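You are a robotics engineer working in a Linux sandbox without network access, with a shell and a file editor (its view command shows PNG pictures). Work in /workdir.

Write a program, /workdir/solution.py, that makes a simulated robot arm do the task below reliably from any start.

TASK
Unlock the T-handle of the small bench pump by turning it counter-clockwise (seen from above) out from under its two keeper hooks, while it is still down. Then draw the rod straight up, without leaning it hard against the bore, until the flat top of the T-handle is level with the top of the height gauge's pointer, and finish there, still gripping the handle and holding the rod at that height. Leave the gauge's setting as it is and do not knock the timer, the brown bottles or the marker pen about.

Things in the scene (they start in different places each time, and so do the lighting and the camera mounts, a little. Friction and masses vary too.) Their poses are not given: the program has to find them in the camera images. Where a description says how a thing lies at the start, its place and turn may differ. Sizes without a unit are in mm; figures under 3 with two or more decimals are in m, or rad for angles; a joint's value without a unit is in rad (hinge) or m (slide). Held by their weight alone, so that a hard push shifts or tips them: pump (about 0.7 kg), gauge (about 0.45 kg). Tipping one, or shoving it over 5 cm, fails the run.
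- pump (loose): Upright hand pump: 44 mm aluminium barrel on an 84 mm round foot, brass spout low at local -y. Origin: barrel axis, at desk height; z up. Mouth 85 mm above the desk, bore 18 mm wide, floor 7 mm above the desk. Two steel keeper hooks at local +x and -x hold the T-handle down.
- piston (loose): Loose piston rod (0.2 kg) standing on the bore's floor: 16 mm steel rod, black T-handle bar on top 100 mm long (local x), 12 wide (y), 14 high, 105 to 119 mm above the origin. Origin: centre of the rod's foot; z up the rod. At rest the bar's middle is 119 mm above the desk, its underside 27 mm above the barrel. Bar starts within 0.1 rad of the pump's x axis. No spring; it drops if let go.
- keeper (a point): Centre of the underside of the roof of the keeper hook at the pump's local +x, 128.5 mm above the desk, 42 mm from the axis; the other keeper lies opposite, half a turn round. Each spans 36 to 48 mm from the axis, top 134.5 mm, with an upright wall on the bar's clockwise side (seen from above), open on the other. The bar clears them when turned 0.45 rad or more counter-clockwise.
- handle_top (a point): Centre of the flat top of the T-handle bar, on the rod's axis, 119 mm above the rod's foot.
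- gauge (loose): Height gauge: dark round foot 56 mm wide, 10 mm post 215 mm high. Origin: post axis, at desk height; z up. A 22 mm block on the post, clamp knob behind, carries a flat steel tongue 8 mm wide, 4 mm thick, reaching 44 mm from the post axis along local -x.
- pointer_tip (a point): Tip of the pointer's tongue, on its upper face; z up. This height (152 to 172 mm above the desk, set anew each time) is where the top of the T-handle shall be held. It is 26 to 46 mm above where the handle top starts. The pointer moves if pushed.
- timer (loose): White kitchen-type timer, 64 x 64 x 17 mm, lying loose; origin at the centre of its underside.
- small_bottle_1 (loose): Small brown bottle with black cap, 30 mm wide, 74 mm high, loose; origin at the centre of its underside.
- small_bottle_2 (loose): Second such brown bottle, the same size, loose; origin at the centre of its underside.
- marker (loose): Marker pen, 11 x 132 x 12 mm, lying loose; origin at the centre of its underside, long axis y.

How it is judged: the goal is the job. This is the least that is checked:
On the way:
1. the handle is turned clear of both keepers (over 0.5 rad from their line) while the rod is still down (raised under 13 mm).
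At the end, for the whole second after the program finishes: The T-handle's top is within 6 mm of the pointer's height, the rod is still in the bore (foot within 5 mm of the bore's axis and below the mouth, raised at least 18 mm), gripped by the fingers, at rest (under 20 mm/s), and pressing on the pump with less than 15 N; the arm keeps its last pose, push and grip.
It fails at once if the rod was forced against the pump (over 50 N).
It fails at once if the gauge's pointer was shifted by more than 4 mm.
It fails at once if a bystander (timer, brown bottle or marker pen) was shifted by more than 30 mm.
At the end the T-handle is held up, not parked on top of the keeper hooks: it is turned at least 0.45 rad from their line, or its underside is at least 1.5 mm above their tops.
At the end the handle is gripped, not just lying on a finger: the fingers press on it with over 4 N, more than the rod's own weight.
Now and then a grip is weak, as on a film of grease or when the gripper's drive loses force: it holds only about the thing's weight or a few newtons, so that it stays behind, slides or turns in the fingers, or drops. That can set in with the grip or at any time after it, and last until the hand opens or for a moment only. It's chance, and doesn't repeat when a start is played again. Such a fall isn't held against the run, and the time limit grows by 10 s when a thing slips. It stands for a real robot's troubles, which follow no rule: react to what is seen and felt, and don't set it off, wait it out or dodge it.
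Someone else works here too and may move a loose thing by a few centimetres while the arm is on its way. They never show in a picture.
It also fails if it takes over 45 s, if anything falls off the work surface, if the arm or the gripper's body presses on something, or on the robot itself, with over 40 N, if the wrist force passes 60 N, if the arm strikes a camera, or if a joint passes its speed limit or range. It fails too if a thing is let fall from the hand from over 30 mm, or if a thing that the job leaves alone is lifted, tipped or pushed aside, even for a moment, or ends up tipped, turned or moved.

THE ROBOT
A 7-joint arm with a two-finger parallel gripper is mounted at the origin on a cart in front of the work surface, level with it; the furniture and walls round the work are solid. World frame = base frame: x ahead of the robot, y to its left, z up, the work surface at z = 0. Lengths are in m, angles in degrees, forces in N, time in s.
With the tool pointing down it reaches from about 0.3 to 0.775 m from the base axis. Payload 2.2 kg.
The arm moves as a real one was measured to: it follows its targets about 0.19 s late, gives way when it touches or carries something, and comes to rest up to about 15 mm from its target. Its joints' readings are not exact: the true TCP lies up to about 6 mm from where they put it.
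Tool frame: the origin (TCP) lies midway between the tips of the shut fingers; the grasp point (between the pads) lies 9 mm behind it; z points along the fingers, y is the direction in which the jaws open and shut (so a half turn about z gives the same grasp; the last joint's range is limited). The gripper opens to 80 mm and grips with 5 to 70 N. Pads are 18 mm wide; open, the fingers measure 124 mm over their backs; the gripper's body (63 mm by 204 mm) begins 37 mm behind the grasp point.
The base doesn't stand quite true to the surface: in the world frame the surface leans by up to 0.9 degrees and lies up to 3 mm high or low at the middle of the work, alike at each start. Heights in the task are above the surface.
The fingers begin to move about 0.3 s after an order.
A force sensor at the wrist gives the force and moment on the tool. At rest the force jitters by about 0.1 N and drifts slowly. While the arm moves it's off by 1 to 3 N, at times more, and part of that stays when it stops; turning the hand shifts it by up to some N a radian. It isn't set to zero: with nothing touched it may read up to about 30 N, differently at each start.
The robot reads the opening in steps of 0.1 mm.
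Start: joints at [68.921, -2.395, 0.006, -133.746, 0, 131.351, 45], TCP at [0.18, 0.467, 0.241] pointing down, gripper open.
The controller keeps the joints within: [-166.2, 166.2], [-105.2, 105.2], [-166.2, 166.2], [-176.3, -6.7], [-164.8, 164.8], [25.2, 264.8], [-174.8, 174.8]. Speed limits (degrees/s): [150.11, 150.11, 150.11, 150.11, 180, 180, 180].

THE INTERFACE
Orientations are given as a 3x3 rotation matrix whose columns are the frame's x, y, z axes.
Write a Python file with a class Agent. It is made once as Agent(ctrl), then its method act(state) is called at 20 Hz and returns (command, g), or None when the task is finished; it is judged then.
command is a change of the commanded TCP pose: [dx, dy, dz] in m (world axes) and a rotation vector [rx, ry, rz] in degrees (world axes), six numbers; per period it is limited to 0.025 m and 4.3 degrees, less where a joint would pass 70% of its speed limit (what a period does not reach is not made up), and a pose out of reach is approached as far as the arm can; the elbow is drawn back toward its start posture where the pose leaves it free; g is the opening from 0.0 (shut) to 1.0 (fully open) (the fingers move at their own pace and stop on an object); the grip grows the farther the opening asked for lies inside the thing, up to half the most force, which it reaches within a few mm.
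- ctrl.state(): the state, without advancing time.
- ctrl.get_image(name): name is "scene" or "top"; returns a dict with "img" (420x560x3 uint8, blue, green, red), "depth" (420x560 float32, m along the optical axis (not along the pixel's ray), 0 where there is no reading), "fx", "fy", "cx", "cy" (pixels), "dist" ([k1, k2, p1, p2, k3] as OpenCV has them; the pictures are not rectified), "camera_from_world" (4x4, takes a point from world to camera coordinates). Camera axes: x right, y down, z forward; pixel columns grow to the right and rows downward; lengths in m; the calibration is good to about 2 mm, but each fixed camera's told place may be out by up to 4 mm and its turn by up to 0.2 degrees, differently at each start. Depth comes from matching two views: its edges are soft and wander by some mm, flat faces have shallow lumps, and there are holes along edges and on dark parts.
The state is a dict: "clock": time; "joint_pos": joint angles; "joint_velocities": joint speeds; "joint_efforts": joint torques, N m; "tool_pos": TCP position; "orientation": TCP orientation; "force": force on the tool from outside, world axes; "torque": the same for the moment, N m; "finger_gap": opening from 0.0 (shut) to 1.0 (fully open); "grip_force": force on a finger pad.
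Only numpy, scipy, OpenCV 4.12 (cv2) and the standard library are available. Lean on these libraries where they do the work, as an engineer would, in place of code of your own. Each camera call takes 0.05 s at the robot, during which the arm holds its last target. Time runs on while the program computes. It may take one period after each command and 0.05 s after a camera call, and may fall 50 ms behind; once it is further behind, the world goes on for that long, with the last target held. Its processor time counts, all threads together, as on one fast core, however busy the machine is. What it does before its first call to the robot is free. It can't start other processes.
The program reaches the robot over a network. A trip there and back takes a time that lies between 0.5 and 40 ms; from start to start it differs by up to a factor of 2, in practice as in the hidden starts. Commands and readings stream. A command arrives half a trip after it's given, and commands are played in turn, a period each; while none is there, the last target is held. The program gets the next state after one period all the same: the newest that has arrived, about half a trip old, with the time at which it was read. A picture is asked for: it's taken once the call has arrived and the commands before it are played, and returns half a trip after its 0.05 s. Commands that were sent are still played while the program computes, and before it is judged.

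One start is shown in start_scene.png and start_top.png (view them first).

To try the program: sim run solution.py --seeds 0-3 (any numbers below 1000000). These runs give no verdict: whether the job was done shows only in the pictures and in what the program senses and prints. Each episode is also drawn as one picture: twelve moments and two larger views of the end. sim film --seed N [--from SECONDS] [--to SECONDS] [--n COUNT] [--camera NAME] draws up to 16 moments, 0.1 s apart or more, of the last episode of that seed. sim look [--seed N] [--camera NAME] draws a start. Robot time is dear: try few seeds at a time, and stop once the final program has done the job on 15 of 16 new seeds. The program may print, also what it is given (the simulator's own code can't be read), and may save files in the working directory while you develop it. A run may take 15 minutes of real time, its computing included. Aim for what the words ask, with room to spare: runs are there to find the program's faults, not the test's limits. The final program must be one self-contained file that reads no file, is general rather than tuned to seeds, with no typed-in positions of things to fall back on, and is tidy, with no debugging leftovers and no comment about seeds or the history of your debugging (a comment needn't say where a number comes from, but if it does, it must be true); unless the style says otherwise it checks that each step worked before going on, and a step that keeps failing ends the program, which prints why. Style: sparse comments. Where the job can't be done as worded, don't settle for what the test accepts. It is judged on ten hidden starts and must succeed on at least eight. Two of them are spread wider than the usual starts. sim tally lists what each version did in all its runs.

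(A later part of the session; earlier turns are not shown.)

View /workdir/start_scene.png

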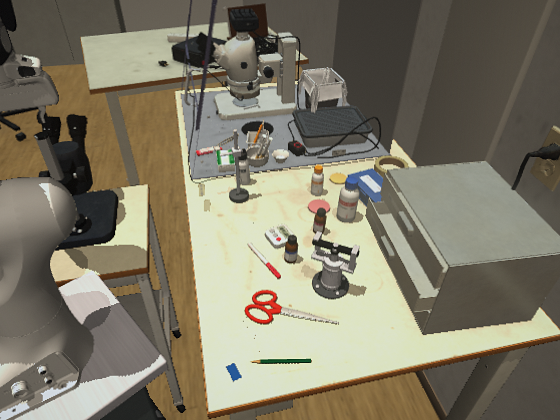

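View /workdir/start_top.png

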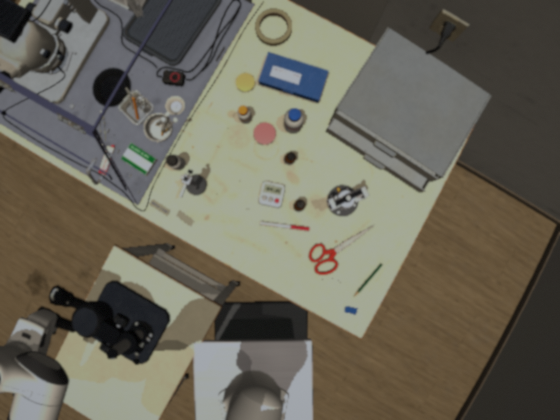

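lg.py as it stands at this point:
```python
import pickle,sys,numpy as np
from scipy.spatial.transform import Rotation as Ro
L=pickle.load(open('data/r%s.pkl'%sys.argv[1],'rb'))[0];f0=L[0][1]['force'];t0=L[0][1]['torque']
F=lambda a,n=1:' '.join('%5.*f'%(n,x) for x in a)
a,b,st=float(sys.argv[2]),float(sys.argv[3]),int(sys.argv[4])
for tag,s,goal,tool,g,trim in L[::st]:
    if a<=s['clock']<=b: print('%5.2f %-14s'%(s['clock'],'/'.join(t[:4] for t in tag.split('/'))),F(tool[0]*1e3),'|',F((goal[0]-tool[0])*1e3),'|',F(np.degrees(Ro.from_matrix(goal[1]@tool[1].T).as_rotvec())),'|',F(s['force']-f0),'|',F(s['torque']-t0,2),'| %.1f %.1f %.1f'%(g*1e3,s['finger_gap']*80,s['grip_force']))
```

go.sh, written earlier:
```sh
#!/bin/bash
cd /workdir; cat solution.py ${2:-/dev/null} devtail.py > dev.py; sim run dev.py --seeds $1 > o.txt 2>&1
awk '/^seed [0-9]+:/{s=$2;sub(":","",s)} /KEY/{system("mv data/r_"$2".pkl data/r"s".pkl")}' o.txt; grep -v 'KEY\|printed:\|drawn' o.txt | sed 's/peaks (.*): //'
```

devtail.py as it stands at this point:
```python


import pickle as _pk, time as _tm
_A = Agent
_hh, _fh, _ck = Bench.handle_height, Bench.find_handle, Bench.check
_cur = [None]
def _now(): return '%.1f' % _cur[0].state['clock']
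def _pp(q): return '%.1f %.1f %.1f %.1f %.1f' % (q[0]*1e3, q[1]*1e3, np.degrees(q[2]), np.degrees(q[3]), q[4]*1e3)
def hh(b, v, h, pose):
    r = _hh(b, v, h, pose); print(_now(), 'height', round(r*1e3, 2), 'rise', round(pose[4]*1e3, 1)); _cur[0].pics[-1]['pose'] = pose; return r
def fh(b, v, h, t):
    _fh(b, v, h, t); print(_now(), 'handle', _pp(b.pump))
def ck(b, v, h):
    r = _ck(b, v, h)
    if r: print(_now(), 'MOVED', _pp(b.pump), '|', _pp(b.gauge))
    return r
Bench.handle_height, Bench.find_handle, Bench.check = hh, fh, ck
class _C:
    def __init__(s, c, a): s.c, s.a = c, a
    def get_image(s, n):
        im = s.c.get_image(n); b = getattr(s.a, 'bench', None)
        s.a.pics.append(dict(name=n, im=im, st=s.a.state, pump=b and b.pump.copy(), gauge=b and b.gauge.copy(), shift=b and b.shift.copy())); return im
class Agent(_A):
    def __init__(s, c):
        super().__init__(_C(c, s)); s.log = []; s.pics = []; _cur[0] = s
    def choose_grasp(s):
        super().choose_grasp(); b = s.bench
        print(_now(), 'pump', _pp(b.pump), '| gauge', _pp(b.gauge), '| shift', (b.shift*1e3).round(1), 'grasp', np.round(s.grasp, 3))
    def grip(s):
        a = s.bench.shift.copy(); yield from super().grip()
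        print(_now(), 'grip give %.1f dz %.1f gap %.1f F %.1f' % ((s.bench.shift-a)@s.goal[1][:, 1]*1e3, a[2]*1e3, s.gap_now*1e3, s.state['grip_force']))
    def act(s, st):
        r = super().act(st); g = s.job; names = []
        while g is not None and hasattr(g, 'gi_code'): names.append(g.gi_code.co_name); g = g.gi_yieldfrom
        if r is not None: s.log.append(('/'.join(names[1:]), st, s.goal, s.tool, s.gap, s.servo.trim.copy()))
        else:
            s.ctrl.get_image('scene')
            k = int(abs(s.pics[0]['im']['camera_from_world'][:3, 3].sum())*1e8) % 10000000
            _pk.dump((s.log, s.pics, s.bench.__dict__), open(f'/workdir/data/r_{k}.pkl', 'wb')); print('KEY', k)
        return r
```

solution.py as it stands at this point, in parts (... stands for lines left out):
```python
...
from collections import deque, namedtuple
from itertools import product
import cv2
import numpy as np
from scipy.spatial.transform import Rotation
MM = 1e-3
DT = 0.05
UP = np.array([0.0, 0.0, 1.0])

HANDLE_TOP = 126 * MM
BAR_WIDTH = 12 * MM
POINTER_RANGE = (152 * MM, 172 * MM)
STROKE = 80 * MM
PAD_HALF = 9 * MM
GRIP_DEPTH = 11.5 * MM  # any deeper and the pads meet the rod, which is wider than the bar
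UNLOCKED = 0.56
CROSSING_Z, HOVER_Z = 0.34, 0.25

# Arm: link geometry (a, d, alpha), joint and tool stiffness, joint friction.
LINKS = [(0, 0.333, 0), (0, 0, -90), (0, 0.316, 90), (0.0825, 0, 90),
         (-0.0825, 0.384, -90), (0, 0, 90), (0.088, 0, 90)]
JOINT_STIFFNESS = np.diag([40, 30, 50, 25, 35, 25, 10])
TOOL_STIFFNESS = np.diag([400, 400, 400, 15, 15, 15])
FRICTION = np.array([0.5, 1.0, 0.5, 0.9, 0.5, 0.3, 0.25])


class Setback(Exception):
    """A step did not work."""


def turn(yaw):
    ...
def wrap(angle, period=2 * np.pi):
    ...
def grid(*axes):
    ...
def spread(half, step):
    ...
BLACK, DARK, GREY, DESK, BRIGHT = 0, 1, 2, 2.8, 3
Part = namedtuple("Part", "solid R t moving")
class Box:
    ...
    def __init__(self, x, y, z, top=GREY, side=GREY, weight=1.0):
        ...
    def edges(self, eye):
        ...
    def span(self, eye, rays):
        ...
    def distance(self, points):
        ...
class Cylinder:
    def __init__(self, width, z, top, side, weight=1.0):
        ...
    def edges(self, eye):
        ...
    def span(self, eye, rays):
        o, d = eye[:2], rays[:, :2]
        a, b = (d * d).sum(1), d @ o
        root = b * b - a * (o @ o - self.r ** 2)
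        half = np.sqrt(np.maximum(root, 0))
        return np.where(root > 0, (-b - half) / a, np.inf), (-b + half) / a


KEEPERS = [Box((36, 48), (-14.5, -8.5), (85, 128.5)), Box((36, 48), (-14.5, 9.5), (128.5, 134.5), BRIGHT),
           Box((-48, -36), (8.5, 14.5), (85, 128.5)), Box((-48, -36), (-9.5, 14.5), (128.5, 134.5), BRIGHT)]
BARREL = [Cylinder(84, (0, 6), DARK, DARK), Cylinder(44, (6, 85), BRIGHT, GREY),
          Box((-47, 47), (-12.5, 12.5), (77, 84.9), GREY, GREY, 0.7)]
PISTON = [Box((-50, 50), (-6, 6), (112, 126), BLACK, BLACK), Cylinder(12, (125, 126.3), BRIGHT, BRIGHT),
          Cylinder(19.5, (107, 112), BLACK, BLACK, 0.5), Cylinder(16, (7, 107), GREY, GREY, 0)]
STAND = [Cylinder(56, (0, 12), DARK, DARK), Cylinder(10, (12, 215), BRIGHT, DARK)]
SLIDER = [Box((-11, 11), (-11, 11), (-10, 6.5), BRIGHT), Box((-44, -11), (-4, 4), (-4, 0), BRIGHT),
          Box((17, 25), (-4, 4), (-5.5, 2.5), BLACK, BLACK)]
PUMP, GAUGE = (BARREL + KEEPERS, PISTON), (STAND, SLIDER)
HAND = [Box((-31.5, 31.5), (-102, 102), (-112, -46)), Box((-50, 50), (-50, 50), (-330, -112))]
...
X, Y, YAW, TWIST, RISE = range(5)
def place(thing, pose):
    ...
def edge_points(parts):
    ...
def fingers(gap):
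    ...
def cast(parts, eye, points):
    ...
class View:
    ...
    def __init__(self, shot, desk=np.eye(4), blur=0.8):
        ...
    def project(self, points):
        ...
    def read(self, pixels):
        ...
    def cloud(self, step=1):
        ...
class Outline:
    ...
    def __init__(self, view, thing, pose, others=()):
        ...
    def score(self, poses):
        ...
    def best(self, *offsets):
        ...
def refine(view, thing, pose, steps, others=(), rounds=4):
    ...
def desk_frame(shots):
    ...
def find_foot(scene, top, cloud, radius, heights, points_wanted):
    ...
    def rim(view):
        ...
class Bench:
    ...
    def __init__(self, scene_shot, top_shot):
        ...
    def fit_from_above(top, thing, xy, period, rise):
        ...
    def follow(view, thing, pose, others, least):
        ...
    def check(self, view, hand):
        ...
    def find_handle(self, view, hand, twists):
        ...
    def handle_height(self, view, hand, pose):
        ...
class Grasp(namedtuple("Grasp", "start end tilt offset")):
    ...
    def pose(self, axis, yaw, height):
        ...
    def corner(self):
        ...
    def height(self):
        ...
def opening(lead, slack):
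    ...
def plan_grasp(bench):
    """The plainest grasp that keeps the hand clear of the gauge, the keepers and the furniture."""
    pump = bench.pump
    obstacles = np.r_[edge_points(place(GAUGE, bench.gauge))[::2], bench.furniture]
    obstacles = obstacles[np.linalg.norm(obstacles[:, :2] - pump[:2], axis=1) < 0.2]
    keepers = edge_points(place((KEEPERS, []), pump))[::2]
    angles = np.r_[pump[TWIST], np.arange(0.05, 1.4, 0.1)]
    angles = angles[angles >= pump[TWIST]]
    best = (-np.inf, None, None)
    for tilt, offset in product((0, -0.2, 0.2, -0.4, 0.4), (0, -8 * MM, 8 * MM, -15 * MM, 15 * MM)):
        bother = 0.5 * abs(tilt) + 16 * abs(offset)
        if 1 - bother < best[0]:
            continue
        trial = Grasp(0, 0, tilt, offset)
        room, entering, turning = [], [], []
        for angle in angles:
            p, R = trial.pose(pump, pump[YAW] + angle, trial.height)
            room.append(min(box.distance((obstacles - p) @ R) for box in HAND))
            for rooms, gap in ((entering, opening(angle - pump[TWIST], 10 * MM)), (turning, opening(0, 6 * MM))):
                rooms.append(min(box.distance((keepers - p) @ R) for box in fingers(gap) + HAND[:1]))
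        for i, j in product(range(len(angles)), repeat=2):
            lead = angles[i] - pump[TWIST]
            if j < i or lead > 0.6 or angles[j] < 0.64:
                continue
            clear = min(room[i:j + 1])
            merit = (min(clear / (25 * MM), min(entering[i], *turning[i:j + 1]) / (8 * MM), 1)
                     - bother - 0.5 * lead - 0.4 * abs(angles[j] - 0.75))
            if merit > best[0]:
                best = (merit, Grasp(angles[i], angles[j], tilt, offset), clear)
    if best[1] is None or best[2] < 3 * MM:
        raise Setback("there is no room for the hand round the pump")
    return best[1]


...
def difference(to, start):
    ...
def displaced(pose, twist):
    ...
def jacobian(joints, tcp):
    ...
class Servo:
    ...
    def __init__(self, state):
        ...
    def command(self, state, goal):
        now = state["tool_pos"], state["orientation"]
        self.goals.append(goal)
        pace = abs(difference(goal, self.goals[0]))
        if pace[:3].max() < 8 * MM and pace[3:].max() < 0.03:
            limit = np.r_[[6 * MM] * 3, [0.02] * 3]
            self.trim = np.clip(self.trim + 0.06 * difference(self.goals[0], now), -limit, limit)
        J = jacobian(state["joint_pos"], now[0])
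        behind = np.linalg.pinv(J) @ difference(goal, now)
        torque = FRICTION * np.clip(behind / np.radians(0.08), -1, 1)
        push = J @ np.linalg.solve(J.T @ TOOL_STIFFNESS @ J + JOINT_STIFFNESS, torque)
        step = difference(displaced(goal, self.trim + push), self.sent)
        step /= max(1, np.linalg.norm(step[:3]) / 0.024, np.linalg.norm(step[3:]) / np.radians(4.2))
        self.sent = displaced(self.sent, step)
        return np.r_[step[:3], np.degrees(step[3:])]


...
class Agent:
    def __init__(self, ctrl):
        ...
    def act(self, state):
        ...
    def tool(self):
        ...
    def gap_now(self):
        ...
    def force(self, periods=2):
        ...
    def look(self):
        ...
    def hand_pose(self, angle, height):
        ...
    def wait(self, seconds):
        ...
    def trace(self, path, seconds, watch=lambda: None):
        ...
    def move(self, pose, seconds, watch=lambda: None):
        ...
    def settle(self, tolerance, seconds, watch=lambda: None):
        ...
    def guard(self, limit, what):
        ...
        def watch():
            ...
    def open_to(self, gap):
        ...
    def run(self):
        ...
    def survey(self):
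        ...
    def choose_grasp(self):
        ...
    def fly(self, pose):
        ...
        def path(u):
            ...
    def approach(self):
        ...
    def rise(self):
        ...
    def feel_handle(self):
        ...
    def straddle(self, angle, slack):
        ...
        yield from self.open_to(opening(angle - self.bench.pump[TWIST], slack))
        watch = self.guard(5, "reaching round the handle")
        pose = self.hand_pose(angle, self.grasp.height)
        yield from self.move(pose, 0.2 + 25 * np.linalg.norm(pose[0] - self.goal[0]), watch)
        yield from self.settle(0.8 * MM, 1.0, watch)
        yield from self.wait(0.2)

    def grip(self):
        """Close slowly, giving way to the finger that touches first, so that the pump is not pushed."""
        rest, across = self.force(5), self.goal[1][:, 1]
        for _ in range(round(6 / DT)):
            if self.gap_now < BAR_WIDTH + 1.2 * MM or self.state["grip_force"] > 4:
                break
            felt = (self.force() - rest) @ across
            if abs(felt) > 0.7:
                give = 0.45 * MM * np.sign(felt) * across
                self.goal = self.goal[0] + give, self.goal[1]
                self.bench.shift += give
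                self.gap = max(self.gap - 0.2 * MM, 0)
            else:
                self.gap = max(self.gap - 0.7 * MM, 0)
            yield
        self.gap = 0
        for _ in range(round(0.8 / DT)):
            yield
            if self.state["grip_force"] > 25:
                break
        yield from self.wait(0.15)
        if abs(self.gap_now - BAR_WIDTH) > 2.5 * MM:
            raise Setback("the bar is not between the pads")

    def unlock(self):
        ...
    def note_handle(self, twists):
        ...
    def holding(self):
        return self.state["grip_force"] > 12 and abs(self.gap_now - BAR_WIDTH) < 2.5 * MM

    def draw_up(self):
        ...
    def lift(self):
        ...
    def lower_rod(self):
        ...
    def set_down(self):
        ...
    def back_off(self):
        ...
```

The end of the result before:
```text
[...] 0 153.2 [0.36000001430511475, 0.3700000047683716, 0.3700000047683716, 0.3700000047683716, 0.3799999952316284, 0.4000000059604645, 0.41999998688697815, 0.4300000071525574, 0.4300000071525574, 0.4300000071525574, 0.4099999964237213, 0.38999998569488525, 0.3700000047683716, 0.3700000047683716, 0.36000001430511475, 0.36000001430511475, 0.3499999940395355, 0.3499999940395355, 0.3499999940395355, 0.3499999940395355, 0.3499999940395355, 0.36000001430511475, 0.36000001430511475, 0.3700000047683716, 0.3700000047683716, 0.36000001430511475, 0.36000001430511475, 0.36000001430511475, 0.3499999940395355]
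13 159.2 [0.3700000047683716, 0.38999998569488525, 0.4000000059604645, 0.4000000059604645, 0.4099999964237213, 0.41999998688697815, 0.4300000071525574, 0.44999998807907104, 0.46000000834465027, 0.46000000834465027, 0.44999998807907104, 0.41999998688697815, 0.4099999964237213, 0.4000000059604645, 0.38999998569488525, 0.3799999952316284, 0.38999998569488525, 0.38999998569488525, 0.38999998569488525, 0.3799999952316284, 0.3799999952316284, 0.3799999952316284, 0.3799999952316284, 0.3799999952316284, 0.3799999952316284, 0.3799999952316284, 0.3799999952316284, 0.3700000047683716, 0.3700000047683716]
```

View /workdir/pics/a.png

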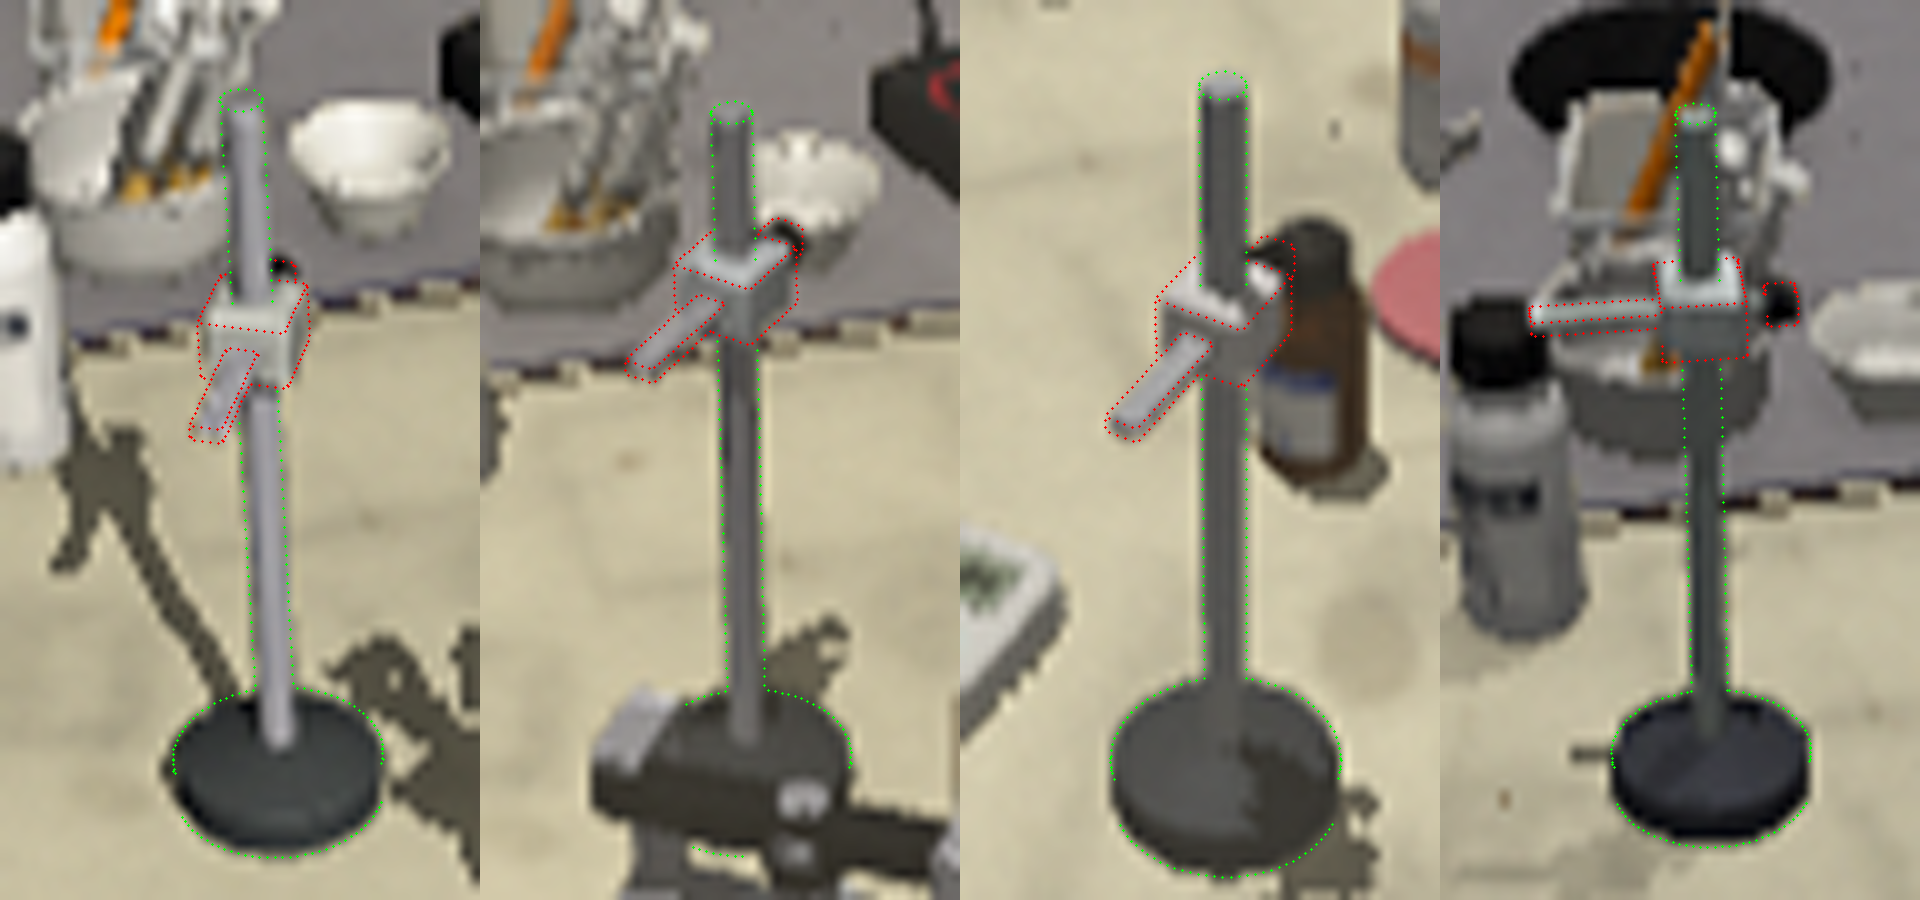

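```bash
cd /workdir; python3 - <<'E'
s=open('solution.py').read()
def rep(a,b):
    global s
    assert s.count(a)==1,a
    s=s.replace(a,b)
rep("GRIP_DEPTH = 11.5 * MM  # any deeper and the pads meet the rod, which is wider than the bar","GRIP_DEPTH = 6 * MM  # the rod, wider than the bar, reaches halfway up it")
rep("Box((-50, 50), (-6, 6), (112, 126), BLACK, BLACK)","Box((-49, 49), (-4.5, 4.5), (113, 125.3), BLACK, BLACK)")
rep("(0, -0.2, 0.2, -0.4, 0.4)","(0, -0.18, 0.18, -0.36, 0.36)")
rep("FRICTION = np.array([0.5, 1.0, 0.5, 0.9, 0.5, 0.3, 0.25])","FRICTION = np.array([0.4, 1.0, 0.4, 0.9, 0.6, 0.5, 0.25])\nFRICTION_BAND = np.radians([0.15, 0.08, 0.15, 0.08, 0.15, 0.15, 0.15])")
rep("behind / np.radians(0.08)","behind / FRICTION_BAND")
rep("self.gap_now < BAR_WIDTH + 1.2 * MM or","self.gap_now < BAR_WIDTH + 1.5 * MM or")
rep('''    def grip(self):
        """Close slowly''','''    def grip(self):
        """Take the bar by its flat sides, moving up a little if the pads meet the rod's end."""
        for _ in range(3):
            yield from self.close()
            if abs(self.gap_now - BAR_WIDTH) < 1.3 * MM:
                return
            if not BAR_WIDTH < self.gap_now < 17 * MM:
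                break
            yield from self.open_to(opening(0, 4 * MM))
            self.bench.shift[2] += MM
            yield from self.move((self.goal[0] + MM * UP, self.goal[1]), 0.1)
            yield from self.wait(0.5)
        raise Setback("the bar is not between the pads")

    def close(self):
        """Close slowly''')
rep('''        yield from self.wait(0.15)
        if abs(self.gap_now - BAR_WIDTH) > 2.5 * MM:
            raise Setback("the bar is not between the pads")
''','''        yield from self.wait(0.25)
''')
rep('''self.state["grip_force"] > 12 and abs(self.gap_now - BAR_WIDTH) < 2.5 * MM''','''self.state["grip_force"] > 15 and abs(self.gap_now - BAR_WIDTH) < 1.3 * MM''')
open('solution.py','w').write(s)
s=open('devtail.py').read()
s=s.replace("s.servo.trim.copy()","s.servo.sent")
open('devtail.py','w').write(s)
E
./go.sh 5-7,24; python3 lg.py 7 5 45 3 | cut -c1-160
```

```text
seed 5: ran (21.99 s, 0.54 s of it while the program computed)
  {'wrist_N': 3.07, 'joint_speed': 0.28}
    1.2 pump 452.3 -104.2 74.9 2.0 0.0 | gauge 470.0 136.9 329.9 0.0 170.2 | shift [-0.1  0.9  0. ] grasp [0.035 0.75  0.    0.   ]
    11.9 grip give 1.4 dz 0.6 gap 11.4 F 35.0
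    14.6 handle 452.3 -104.2 73.8 44.1 0.0
    16.4 grip give 0.0 dz 0.6 gap 11.5 F 35.0
    16.4 height -1.0 rise 0.0
    19.6 height -0.5 rise 43.5
    20.5 height -0.5 rise 43.6
seed 6: ran (21.17 s, 0.62 s of it while the program computed)
  {'wrist_N': 6.56, 'joint_speed': 0.25}
    1.3 pump 503.4 24.9 81.3 -1.7 0.0 | gauge 468.1 -71.1 -10.9 0.0 171.8 | shift [-1.2 -2.1  0. ] grasp [-0.03  0.65  0.18  0.  ]
    11.5 grip give 1.8 dz 2.1 gap 11.3 F 35.0
    14.1 handle 503.1 25.1 80.1 37.2 0.0
    15.9 grip give 0.0 dz 2.1 gap 11.5 F 35.0
    15.9 height -1.0 rise 0.0
    18.8 height 0.0 rise 45.2
    19.7 height 0.25 rise 45.2
seed 7: ran (22.42 s, 0.65 s of it while the program computed)
  {'wrist_N': 3.85, 'joint_speed': 0.34}
    1.2 pump 588.5 -232.7 70.1 1.1 0.0 | gauge 626.1 92.4 23.4 0.0 160.6 | shift [3.3 1.9 0. ] grasp [0.55 0.75 0.36 0.  ]
    13.3 grip give 2.3 dz -0.8 gap 11.3 F 34.9
    15.1 handle 588.5 -232.2 68.9 43.5 0.0
    16.8 grip give 1.3 dz -0.8 gap 11.5 F 34.9
    16.8 height -1.5 rise 0.0
    20.1 height -2.25 rise 34.0
    20.9 height -2.25 rise 34.0
seed 24: ran (20.67 s, 0.41 s of it while the program computed)
  {'wrist_N': 4.4, 'joint_speed': 0.4}
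    1.1 pump 448.1 -86.6 90.3 6.0 0.0 | gauge 514.3 1.9 331.2 0.0 153.0 | shift [-0.8  2.1  0. ] grasp [ 0.105  0.65  -0.36   0.   ]
    11.0 grip give 3.2 dz 5.6 gap 11.3 F 35.0
    13.4 handle 448.4 -86.4 87.4 44.7 0.0
    15.4 grip give -2.7 dz 5.6 gap 11.4 F 35.1
    15.4 height 1.0 rise 0.0
    18.3 height 1.0 rise 26.7
    19.2 height 1.25 rise 26.7
4 run
 5.12 appr/move/trac 591.8 -229.7 178.7 |  -0.0  -1.2 -22.6 |  -0.4   0.2  -0.1 |  -0.3   1.1  -0.4 |  0.47  0.14  0.05 | 0.0 0.4 0.0
 5.28 appr/move/trac 591.6 -229.6 162.7 |   0.2  -1.2 -14.9 |  -0.2   0.1  -0.1 |  -0.4   0.0  -0.8 |  0.47  0.14  0.04 | 0.0 0.4 0.0
 5.42 appr/sett      591.3 -229.4 150.3 |   0.5  -1.4  -4.3 |  -0.4  -0.0  -0.0 |  -0.6   0.8  -0.8 |  0.48  0.13  0.04 | 0.0 0.4 0.0
 5.70 feel/wait      592.5 -229.8 143.8 |  -0.7  -1.0   2.2 |   0.3  -0.3  -0.1 |  -0.1   0.4  -0.8 |  0.48  0.12  0.05 | 0.0 0.4 0.0
 5.85 feel           593.4 -229.6 144.1 |  -1.6  -1.2   1.2 |   0.2  -0.2  -0.1 |  -0.6   0.8   0.0 |  0.50  0.10  0.04 | 0.0 0.4 0.0
 6.00 feel           593.3 -231.4 144.9 |  -1.5   0.5  -1.7 |  -0.2   0.2   0.1 |  -0.4   0.4  -0.4 |  0.47  0.13  0.05 | 0.0 0.4 0.0
 6.15 feel           592.5 -232.9 145.4 |  -0.8   2.1  -4.3 |   0.0   0.1   0.0 |  -0.2   0.7  -0.2 |  0.46  0.13  0.05 | 0.0 0.4 0.0
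 6.30 feel           591.9 -231.3 143.6 |  -0.2   0.5  -4.6 |   0.2   0.0  -0.1 |  -1.2   0.4   0.2 |  0.46  0.14  0.05 | 0.0 0.4 0.0
 6.45 feel           591.8 -229.2 140.9 |  -0.1  -1.6  -4.0 |  -0.1  -0.0  -0.1 |  -0.3   1.0  -0.1 |  0.49  0.13  0.05 | 0.0 0.4 0.0
 6.60 feel           591.0 -230.1 138.4 |   0.7  -0.7  -3.6 |  -0.2  -0.2  -0.0 |  -0.4   0.1   0.2 |  0.46  0.14  0.05 | 0.0 0.4 0.0
 6.75 feel           591.2 -230.6 136.4 |   0.5  -0.2  -3.7 |   0.1  -0.2  -0.0 |  -0.7   0.2  -0.3 |  0.47  0.11  0.04 | 0.0 0.4 0.0
 6.90 feel           591.6 -230.1 134.0 |   0.1  -0.7  -3.4 |   0.0  -0.1  -0.0 |  -0.5   0.7  -0.3 |  0.48  0.13  0.05 | 0.0 0.4 0.0
 7.05 feel           591.5 -230.7 131.8 |   0.2  -0.1  -3.3 |  -0.2  -0.0   0.0 |  -0.9   0.8  -0.1 |  0.47  0.12  0.05 | 0.0 0.4 0.0
 7.20 feel           591.3 -231.2 130.0 |   0.5   0.4  -3.6 |   0.0  -0.1  -0.0 |  -0.5   0.6  -0.1 |  0.48  0.12  0.05 | 0.0 0.4 0.0
 7.35 feel           591.8 -230.9 128.5 |  -0.0   0.0  -4.2 |   0.1   0.0  -0.0 |   0.0   1.0   0.6 |  0.41  0.06  0.05 | 0.0 0.4 0.3
 7.50 feel           592.6 -231.0 128.3 |  -0.8   0.2   4.1 |  -0.0   0.1   0.0 |  -1.4   0.9   2.9 |  0.33  0.21 -0.01 | 0.0 0.4 1.6
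 7.65 unlo/stra/open 593.1 -231.6 129.8 |  -1.3   0.8   2.6 |  -0.0   0.3  -0.0 |  -0.2   0.9  -0.7 |  0.47  0.14  0.04 | 44.5 0.4 0.0
 7.80 unlo/stra/open 594.1 -231.3 132.4 |  -2.4   0.5  -0.0 |   0.1   0.5  -0.3 |  -0.3   0.7   0.2 |  0.48  0.13  0.03 | 44.5 0.4 0.0
 7.95 unlo/stra/open 594.5 -230.5 133.0 |  -2.8  -0.3  -0.6 |   0.0   0.5  -0.4 |  -0.7   0.8  -0.2 |  0.48  0.13  0.05 | 44.5 0.4 0.0
 8.10 unlo/stra/open 594.1 -230.8 132.7 |  -2.4  -0.0  -0.3 |  -0.1   0.5  -0.3 |  -0.5   0.6  -0.4 |  0.44  0.15  0.03 | 44.5 10.4 0.0
 8.25 unlo/stra/open 593.8 -230.8 132.4 |  -2.0  -0.0  -0.0 |   0.0   0.5  -0.2 |  -0.6   0.4  -0.6 |  0.46  0.14  0.05 | 44.5 25.1 0.0
 8.40 unlo/stra/open 593.8 -230.3 132.2 |  -2.1  -0.6   0.2 |  -0.0   0.5  -0.2 |  -0.5   0.5  -0.5 |  0.47  0.13  0.04 | 44.5 40.0 0.0
 8.55 unlo/stra/move/trac 593.4 -230.1 131.6 |  -1.6  -0.7  -1.6 |  -0.2   0.4  -0.1 |  -0.3   0.6  -0.2 |  0.48  0.15  0.05 | 44.5 44.2 0.0
 8.70 unlo/stra/move/trac 592.7 -230.6 131.2 |  -0.9  -0.2  -6.1 |   0.0   0.2  -0.2 |  -0.4   0.4  -0.3 |  0.46  0.15  0.03 | 44.5 44.4 0.0
 8.85 unlo/stra/move/trac 591.8 -230.3 128.4 |  -0.1  -0.5  -7.0 |   0.1   0.0   0.0 |  -0.2   0.9  -0.1 |  0.47  0.12  0.04 | 44.5 44.4 0.0
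 9.00 unlo/stra/sett 590.3 -230.6 123.5 |   1.5  -0.2  -2.4 |  -0.1  -0.3   0.2 |  -0.1   1.1  -0.4 |  0.48  0.06  0.06 | 44.5 44.4 0.1
 9.15 unlo/stra/sett 589.8 -231.4 120.7 |   2.0   0.6   0.4 |  -0.1  -0.5   0.2 |   0.1   0.6  -0.4 |  0.47  0.08  0.06 | 44.5 44.4 0.0
 9.30 unlo/stra/sett 589.9 -231.5 120.3 |   1.9   0.7   0.8 |   0.1  -0.5   0.2 |  -0.6   0.5  -0.1 |  0.48  0.12  0.05 | 44.5 44.4 0.0
 9.45 unlo/stra/sett 590.5 -231.3 120.4 |   1.2   0.5   0.7 |   0.0  -0.3   0.1 |  -0.9   0.7  -0.4 |  0.47  0.12  0.06 | 44.5 44.4 0.0
 9.60 unlo/stra/sett 590.7 -231.7 120.3 |   1.0   0.9   0.9 |  -0.1  -0.2   0.2 |  -0.7   0.7  -0.1 |  0.46  0.14  0.04 | 44.5 44.4 0.0
 9.75 unlo/stra/sett 591.0 -231.7 120.5 |   0.8   0.8   0.6 |  -0.0  -0.2   0.1 |  -0.5   0.9  -0.3 |  0.48  0.13  0.05 | 44.5 44.4 0.0
 9.90 unlo/stra/sett 591.1 -231.6 120.7 |   0.6   0.8   0.4 |   0.0  -0.2   0.0 |  -0.4   0.5  -0.2 |  0.46  0.14  0.05 | 44.5 44.4 0.0
10.05 unlo/stra/wait 591.3 -231.3 120.7 |   0.5   0.5   0.4 |   0.0  -0.2  -0.0 |  -0.3   0.7  -0.3 |  0.47  0.13  0.05 | 44.5 44.4 0.0
10.20 unlo/grip/grip/clos 591.4 -230.9 120.6 |   0.4   0.1   0.5 |  -0.0  -0.1  -0.0 |  -0.7   0.6  -0.3 |  0.48  0.12  0.06 | 43.1 44.4 0.0
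10.35 unlo/grip/grip/clos 591.4 -230.8 120.6 |   0.3   0.0   0.5 |  -0.0  -0.1  -0.0 |  -0.6   0.9  -0.3 |  0.46  0.13  0.04 | 41.0 44.4 0.0
10.50 unlo/grip/grip/clos 591.4 -230.8 120.6 |   0.3  -0.0   0.5 |  -0.0  -0.1  -0.0 |  -0.6   0.6  -0.3 |  0.46  0.13  0.04 | 38.9 44.0 0.0
10.65 unlo/grip/grip/clos 591.5 -230.7 120.6 |   0.3  -0.1   0.5 |  -0.0  -0.1  -0.0 |  -0.5   0.7  -0.2 |  0.46  0.11  0.04 | 36.8 42.1 0.0
10.80 unlo/grip/grip/clos 591.5 -230.5 120.6 |   0.2  -0.3   0.5 |  -0.0  -0.1  -0.0 |  -0.7   0.7  -0.4 |  0.48  0.10  0.06 | 34.7 40.0 0.0
10.95 unlo/grip/grip/clos 591.6 -230.3 120.7 |   0.1  -0.5   0.4 |  -0.0  -0.1  -0.0 |  -0.3   0.8  -0.4 |  0.49  0.09  0.05 | 32.6 37.9 0.1
11.10 unlo/grip/grip/clos 591.7 -230.2 120.7 |   0.1  -0.6   0.5 |  -0.0  -0.1  -0.0 |  -0.3   1.0  -0.2 |  0.50  0.10  0.05 | 30.5 35.8 0.1
11.25 unlo/grip/grip/clos 591.6 -230.4 120.6 |   0.1  -0.4   0.5 |  -0.0  -0.1  -0.0 |  -0.7   0.9  -0.2 |  0.49  0.10  0.05 | 28.4 33.7 0.0
11.40 unlo/grip/grip/clos 591.6 -230.5 120.7 |   0.1  -0.3   0.4 |   0.0  -0.1  -0.0 |  -0.3   0.9  -0.3 |  0.49  0.08  0.06 | 26.3 31.6 0.1
11.55 unlo/grip/grip/clos 591.7 -230.3 120.7 |   0.0  -0.5   0.4 |  -0.1  -0.1  -0.0 |  -0.3   0.5  -0.2 |  0.49  0.07  0.06 | 24.2 29.5 0.1
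11.70 unlo/grip/grip/clos 591.7 -230.5 120.8 |   0.1  -0.4   0.3 |  -0.1  -0.1  -0.0 |  -0.1   0.7  -0.1 |  0.49  0.08  0.06 | 22.1 27.4 0.1
11.85 unlo/grip/grip/clos 591.7 -230.5 120.8 |   0.1  -0.3   0.3 |   0.0  -0.1  -0.1 |  -0.2   0.5  -0.4 |  0.52  0.10  0.06 | 20.0 25.3 0.1
12.00 unlo/grip/grip/clos 591.7 -230.3 120.7 |   0.0  -0.5   0.4 |  -0.0  -0.1  -0.1 |  -0.3   1.0  -0.3 |  0.53  0.08  0.07 | 17.9 23.2 0.1
12.15 unlo/grip/grip/clos 591.8 -230.2 120.8 |   0.4  -0.5   0.3 |  -0.1  -0.0  -0.0 |   0.5   0.8  -0.7 |  0.54 -0.01  0.10 | 16.3 21.1 0.4
12.30 unlo/grip/grip/clos 592.5 -229.7 121.1 |   1.0  -0.8   0.0 |  -0.1   0.0  -0.1 |   0.5   0.8  -1.1 |  0.57 -0.02  0.11 | 15.7 19.0 0.4
12.45 unlo/grip/grip/clos 594.3 -229.9 122.6 |  -0.8  -0.6  -1.5 |  -0.0   0.2  -0.1 |  -0.6   0.5  -0.0 |  0.49  0.10  0.05 | 13.6 16.9 0.0
12.60 unlo/grip/grip/clos 595.3 -230.1 123.1 |  -1.8  -0.3  -2.0 |   0.0   0.3  -0.2 |  -0.1   0.8  -0.3 |  0.47  0.10  0.06 | 11.5 16.0 0.0
12.75 unlo/grip/grip/clos 595.1 -230.4 123.0 |  -1.6  -0.0  -1.9 |   0.0   0.3  -0.1 |  -0.3   0.9  -0.2 |  0.49  0.08  0.07 | 9.4 14.7 0.1
12.90 unlo/grip/grip/clos 595.4 -229.7 122.9 |  -1.4  -0.7  -1.8 |  -0.0   0.3  -0.2 |   1.4   0.9   1.1 |  0.36 -0.25  0.17 | 0.0 12.7 0.8
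13.05 unlo/grip/grip/clos/wait 595.6 -229.6 123.0 |  -1.6  -0.8  -1.8 |  -0.0   0.3  -0.2 |   1.0   0.9   0.2 |  0.44 -0.17  0.15 | 0.0 11.3 34.9
13.20 unlo/grip/grip/clos/wait 595.6 -229.6 123.0 |  -1.6  -0.8  -1.8 |  -0.0   0.3  -0.2 |   1.1   0.9   0.2 |  0.46 -0.18  0.16 | 0.0 11.3 34.9
13.35 unlo/trac      595.6 -229.6 123.0 |  -1.6  -0.8  -1.8 |  -0.0   0.3   0.6 |   1.0   1.1   0.1 |  0.49 -0.21  0.17 | 0.0 11.3 34.9
13.50 unlo/trac      595.6 -229.8 122.9 |  -1.7  -0.6  -1.8 |   0.0   0.3   3.5 |   0.7   1.5   1.3 |  0.50 -0.07  0.12 | 0.0 11.3 34.9
13.65 unlo/trac      595.9 -230.2 123.0 |  -1.9  -0.2  -1.8 |   0.2   0.4   6.0 |  -0.6   1.2   1.3 |  0.58  0.13  0.06 | 0.0 11.3 34.9
13.80 unlo/trac      595.7 -230.1 122.9 |  -1.7  -0.2  -1.8 |   0.1   0.5   5.9 |   0.2   1.9   1.7 |  0.62  0.10  0.10 | 0.0 11.3 34.9
13.95 unlo/sett      595.4 -230.0 122.9 |  -1.5  -0.3  -1.8 |   0.1   0.6   3.3 |  -0.4   2.0   0.8 |  0.65  0.06  0.15 | 0.0 11.3 34.9
14.10 unlo/sett      595.2 -229.9 122.9 |  -1.2  -0.4  -1.8 |   0.0   0.6   1.2 |   0.7   1.9   0.8 |  0.63 -0.06  0.17 | 0.0 11.3 34.9
14.25 unlo/sett      595.2 -229.9 122.8 |  -1.3  -0.4  -1.7 |   0.0   0.5   0.6 |  -0.1   1.5   3.8 |  0.39  0.02  0.12 | 0.0 11.3 34.9
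14.40 unlo/sett      595.3 -229.9 122.8 |  -1.3  -0.4  -1.7 |   0.1   0.4   0.3 |  -0.1   1.5   3.1 |  0.41  0.08  0.11 | 0.0 11.3 34.9
14.55 unlo/open      595.3 -230.0 122.8 |  -1.3  -0.4  -1.7 |   0.1   0.3   0.2 |  -0.1   1.6   3.0 |  0.43  0.06  0.12 | 24.0 11.3 34.9
14.70 unlo/open      595.3 -230.0 122.8 |  -1.3  -0.4  -1.7 |   0.1   0.3   0.1 |  -0.2   1.7   2.9 |  0.44  0.02  0.12 | 24.0 11.3 34.9
14.85 unlo/open      595.2 -230.0 122.8 |  -1.3  -0.4  -1.7 |   0.1   0.3   0.0 |  -0.1   1.7   3.0 |  0.45  0.01  0.13 | 24.0 11.3 34.9
15.00 unlo/open      594.3 -231.0 121.4 |  -0.3   0.6  -0.3 |   0.1   0.1   0.0 |  -0.8   0.7  -0.4 |  0.44  0.24  0.04 | 24.0 20.9 0.0
15.22 draw/wait      593.1 -232.4 119.8 |   0.9   2.0   1.3 |   0.1  -0.1   0.1 |  -0.3   0.8  -0.2 |  0.45  0.22  0.05 | 24.0 23.9 0.0
15.37 draw/grip/grip/clos 593.1 -232.4 119.8 |   0.9   2.0   1.3 |   0.1  -0.1   0.1 |  -0.6   0.7  -0.1 |  0.43  0.21  0.04 | 22.6 24.0 0.0
15.52 draw/grip/grip/clos 593.1 -232.4 119.8 |   0.9   2.0   1.3 |   0.1  -0.1   0.1 |  -0.7   0.9  -0.4 |  0.44  0.23  0.05 | 20.5 24.0 0.0
15.67 draw/grip/grip/clos 593.1 -232.4 119.8 |   0.9   2.0   1.3 |   0.1  -0.1   0.1 |  -0.7   0.7  -0.4 |  0.45  0.23  0.04 | 18.4 23.6 0.0
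15.82 draw/grip/grip/clos 593.1 -232.4 119.8 |   0.9   2.0   1.3 |   0.1  -0.1   0.1 |  -0.7   0.9  -0.4 |  0.44  0.20  0.05 | 16.3 21.7 0.1
15.97 draw/grip/grip/clos 593.3 -232.1 119.9 |   0.7   1.8   1.2 |   0.1  -0.0   0.0 |  -0.6   0.7   0.1 |  0.48  0.11  0.10 | 14.2 19.5 0.3
16.12 draw/grip/grip/clos 593.7 -231.5 120.5 |   0.3   1.2   0.7 |   0.1   0.0  -0.0 |  -0.4   0.9   0.2 |  0.46  0.17  0.06 | 12.1 17.5 0.1
16.27 draw/grip/grip/clos 593.9 -231.2 120.6 |   0.5   1.0   0.5 |   0.1   0.0  -0.0 |   0.6   1.2  -1.1 |  0.51 -0.05  0.15 | 10.5 15.3 0.7
16.42 draw/grip/grip/clos 594.2 -230.6 120.7 |   1.0   0.7   0.4 |   0.1   0.0  -0.1 |   0.4   0.8  -0.8 |  0.52  0.02  0.12 | 0.0 13.3 0.5
16.57 draw/grip/grip/clos/wait 594.8 -230.1 120.9 |   0.4   0.3   0.2 |   0.1   0.1  -0.1 |  -0.2   0.7  -1.0 |  0.47  0.16  0.07 | 0.0 11.5 29.7
16.72 draw/grip/grip/clos/wait 594.8 -230.1 120.9 |   0.4   0.3   0.2 |   0.0   0.1  -0.1 |  -0.4   0.5  -1.0 |  0.46  0.14  0.07 | 0.0 11.5 34.9
16.93 draw/lift/move/trac 594.8 -230.1 120.9 |   0.4   0.3   0.6 |   0.0   0.1  -0.1 |  -0.5   0.8  -0.9 |  0.45  0.15  0.08 | 0.0 11.5 34.9
17.07 draw/lift/move/trac 594.8 -230.2 120.9 |   0.4   0.3   2.5 |   0.0   0.1  -0.1 |  -0.2   0.7  -1.0 |  0.47  0.14  0.09 | 0.0 11.5 34.9
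17.23 draw/lift/move/trac 594.8 -230.2 121.0 |   0.4   0.4   5.5 |  -0.0   0.1  -0.0 |  -0.1   0.9  -2.0 |  0.57  0.11  0.12 | 0.0 11.5 34.9
17.38 draw/lift/move/trac 594.8 -230.3 121.1 |   0.4   0.5   9.4 |  -0.0   0.0  -0.1 |   0.1   0.6  -2.7 |  0.60  0.08  0.10 | 0.0 11.5 34.9
17.52 draw/lift/move/trac 594.9 -230.5 122.8 |   0.3   0.6  12.3 |  -0.0  -0.0  -0.1 |  -0.4   0.6  -3.4 |  0.63  0.21  0.08 | 0.0 11.5 34.9
17.68 draw/lift/move/trac 595.0 -230.7 127.5 |   0.2   0.8  12.4 |   0.0  -0.0  -0.1 |  -0.4   0.2  -2.5 |  0.62  0.26  0.06 | 0.0 11.5 34.9
17.82 draw/lift/move/trac 595.1 -230.8 133.7 |   0.1   1.0  10.9 |   0.0  -0.1  -0.1 |  -0.2   0.6  -3.1 |  0.61  0.28  0.05 | 0.0 11.5 34.9
17.98 draw/lift/move/trac 595.0 -230.8 139.8 |   0.2   0.9   9.0 |   0.1  -0.1  -0.0 |  -0.1   0.7  -2.4 |  0.58  0.29  0.06 | 0.0 11.5 34.9
18.12 draw/lift/move/trac 594.9 -230.6 145.1 |   0.3   0.8   7.2 |   0.1  -0.0  -0.0 |  -1.1   0.8  -2.4 |  0.57  0.29  0.04 | 0.0 11.5 34.9
18.27 draw/lift/move/trac 594.8 -230.3 149.4 |   0.4   0.5   5.2 |   0.1  -0.1   0.0 |  -1.0   0.2  -2.2 |  0.59  0.28  0.05 | 0.0 11.5 34.9
18.43 draw/lift/move/trac 594.8 -230.1 152.5 |   0.4   0.2   3.0 |   0.1  -0.1   0.0 |  -0.7   0.3  -2.2 |  0.51  0.26  0.05 | 0.0 11.5 34.9
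18.57 draw/lift/sett 594.8 -230.1 154.4 |   0.4   0.2   1.1 |   0.1  -0.1   0.0 |  -0.8   0.5  -2.5 |  0.53  0.28  0.05 | 0.0 11.5 34.9
18.73 draw/lift/sett 594.9 -230.1 154.9 |   0.3   0.2   0.6 |   0.1  -0.1   0.0 |  -0.9   0.4  -2.5 |  0.54  0.30  0.04 | 0.0 11.5 34.9
18.88 draw/lift/sett 594.9 -230.1 154.9 |   0.3   0.2   0.6 |   0.1  -0.1   0.0 |  -1.0   0.6  -2.5 |  0.53  0.31  0.03 | 0.0 11.5 34.9
19.02 draw/lift/sett 595.0 -230.0 154.9 |   0.2   0.2   0.6 |   0.1  -0.1   0.0 |  -0.9   0.2  -2.4 |  0.51  0.31  0.03 | 0.0 11.5 34.9
19.18 draw/lift/sett 595.0 -229.9 154.9 |   0.2   0.1   0.6 |   0.1  -0.1  -0.0 |  -0.8   0.5  -2.6 |  0.50  0.32  0.04 | 0.0 11.5 34.9
19.32 draw/lift/sett 595.0 -229.9 154.9 |   0.2   0.1   0.6 |   0.1  -0.1  -0.0 |  -0.9   0.4  -2.4 |  0.49  0.32  0.03 | 0.0 11.5 34.9
19.48 draw/lift/sett 595.0 -229.8 154.9 |   0.2   0.0   0.6 |   0.1  -0.1  -0.0 |  -0.8   0.4  -2.6 |  0.49  0.32  0.02 | 0.0 11.5 34.9
19.62 draw/lift/sett 595.0 -229.8 154.9 |   0.2  -0.0   0.6 |   0.1  -0.1  -0.0 |  -1.0   0.1  -2.6 |  0.47  0.31  0.02 | 0.0 11.5 34.9
19.77 draw/lift/sett 595.0 -229.8 154.9 |   0.2  -0.1   0.6 |   0.1  -0.1  -0.0 |  -1.1   0.3  -2.8 |  0.47  0.32  0.04 | 0.0 11.5 34.9
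19.93 draw/lift/sett 595.0 -229.7 154.9 |   0.1  -0.1   0.6 |   0.1  -0.1  -0.0 |  -1.0   0.2  -2.8 |  0.45  0.33  0.02 | 0.0 11.5 34.9
20.07 draw/lift/wait 595.1 -229.7 154.9 |   0.1  -0.1   0.6 |   0.1  -0.1  -0.0 |  -0.7   0.1  -2.4 |  0.44  0.32  0.02 | 0.0 11.5 34.9
20.29 draw/lift/wait 595.1 -229.7 154.9 |   0.1  -0.1   0.6 |   0.1  -0.1  -0.0 |  -1.0   0.3  -2.6 |  0.44  0.32  0.04 | 0.0 11.5 34.9
20.44 draw/lift/wait 595.1 -229.7 154.9 |   0.1  -0.1   0.6 |   0.1  -0.1  -0.0 |  -1.1   0.0  -2.6 |  0.45  0.33  0.02 | 0.0 11.5 34.9
20.59 draw/lift/wait 595.1 -229.7 154.9 |   0.1  -0.1   0.6 |   0.0  -0.1  -0.0 |  -1.0   0.3  -2.8 |  0.44  0.33  0.02 | 0.0 11.5 34.9
20.74 draw/lift/wait 595.1 -229.7 154.9 |   0.1  -0.1   0.6 |   0.0  -0.1  -0.0 |  -1.0  -0.0  -2.5 |  0.45  0.32  0.03 | 0.0 11.5 34.9
20.89 draw/lift/wait 595.1 -229.7 154.9 |   0.1  -0.1   0.6 |   0.0  -0.1  -0.0 |  -0.9   0.1  -2.6 |  0.43  0.34  0.02 | 0.0 11.5 34.9
```

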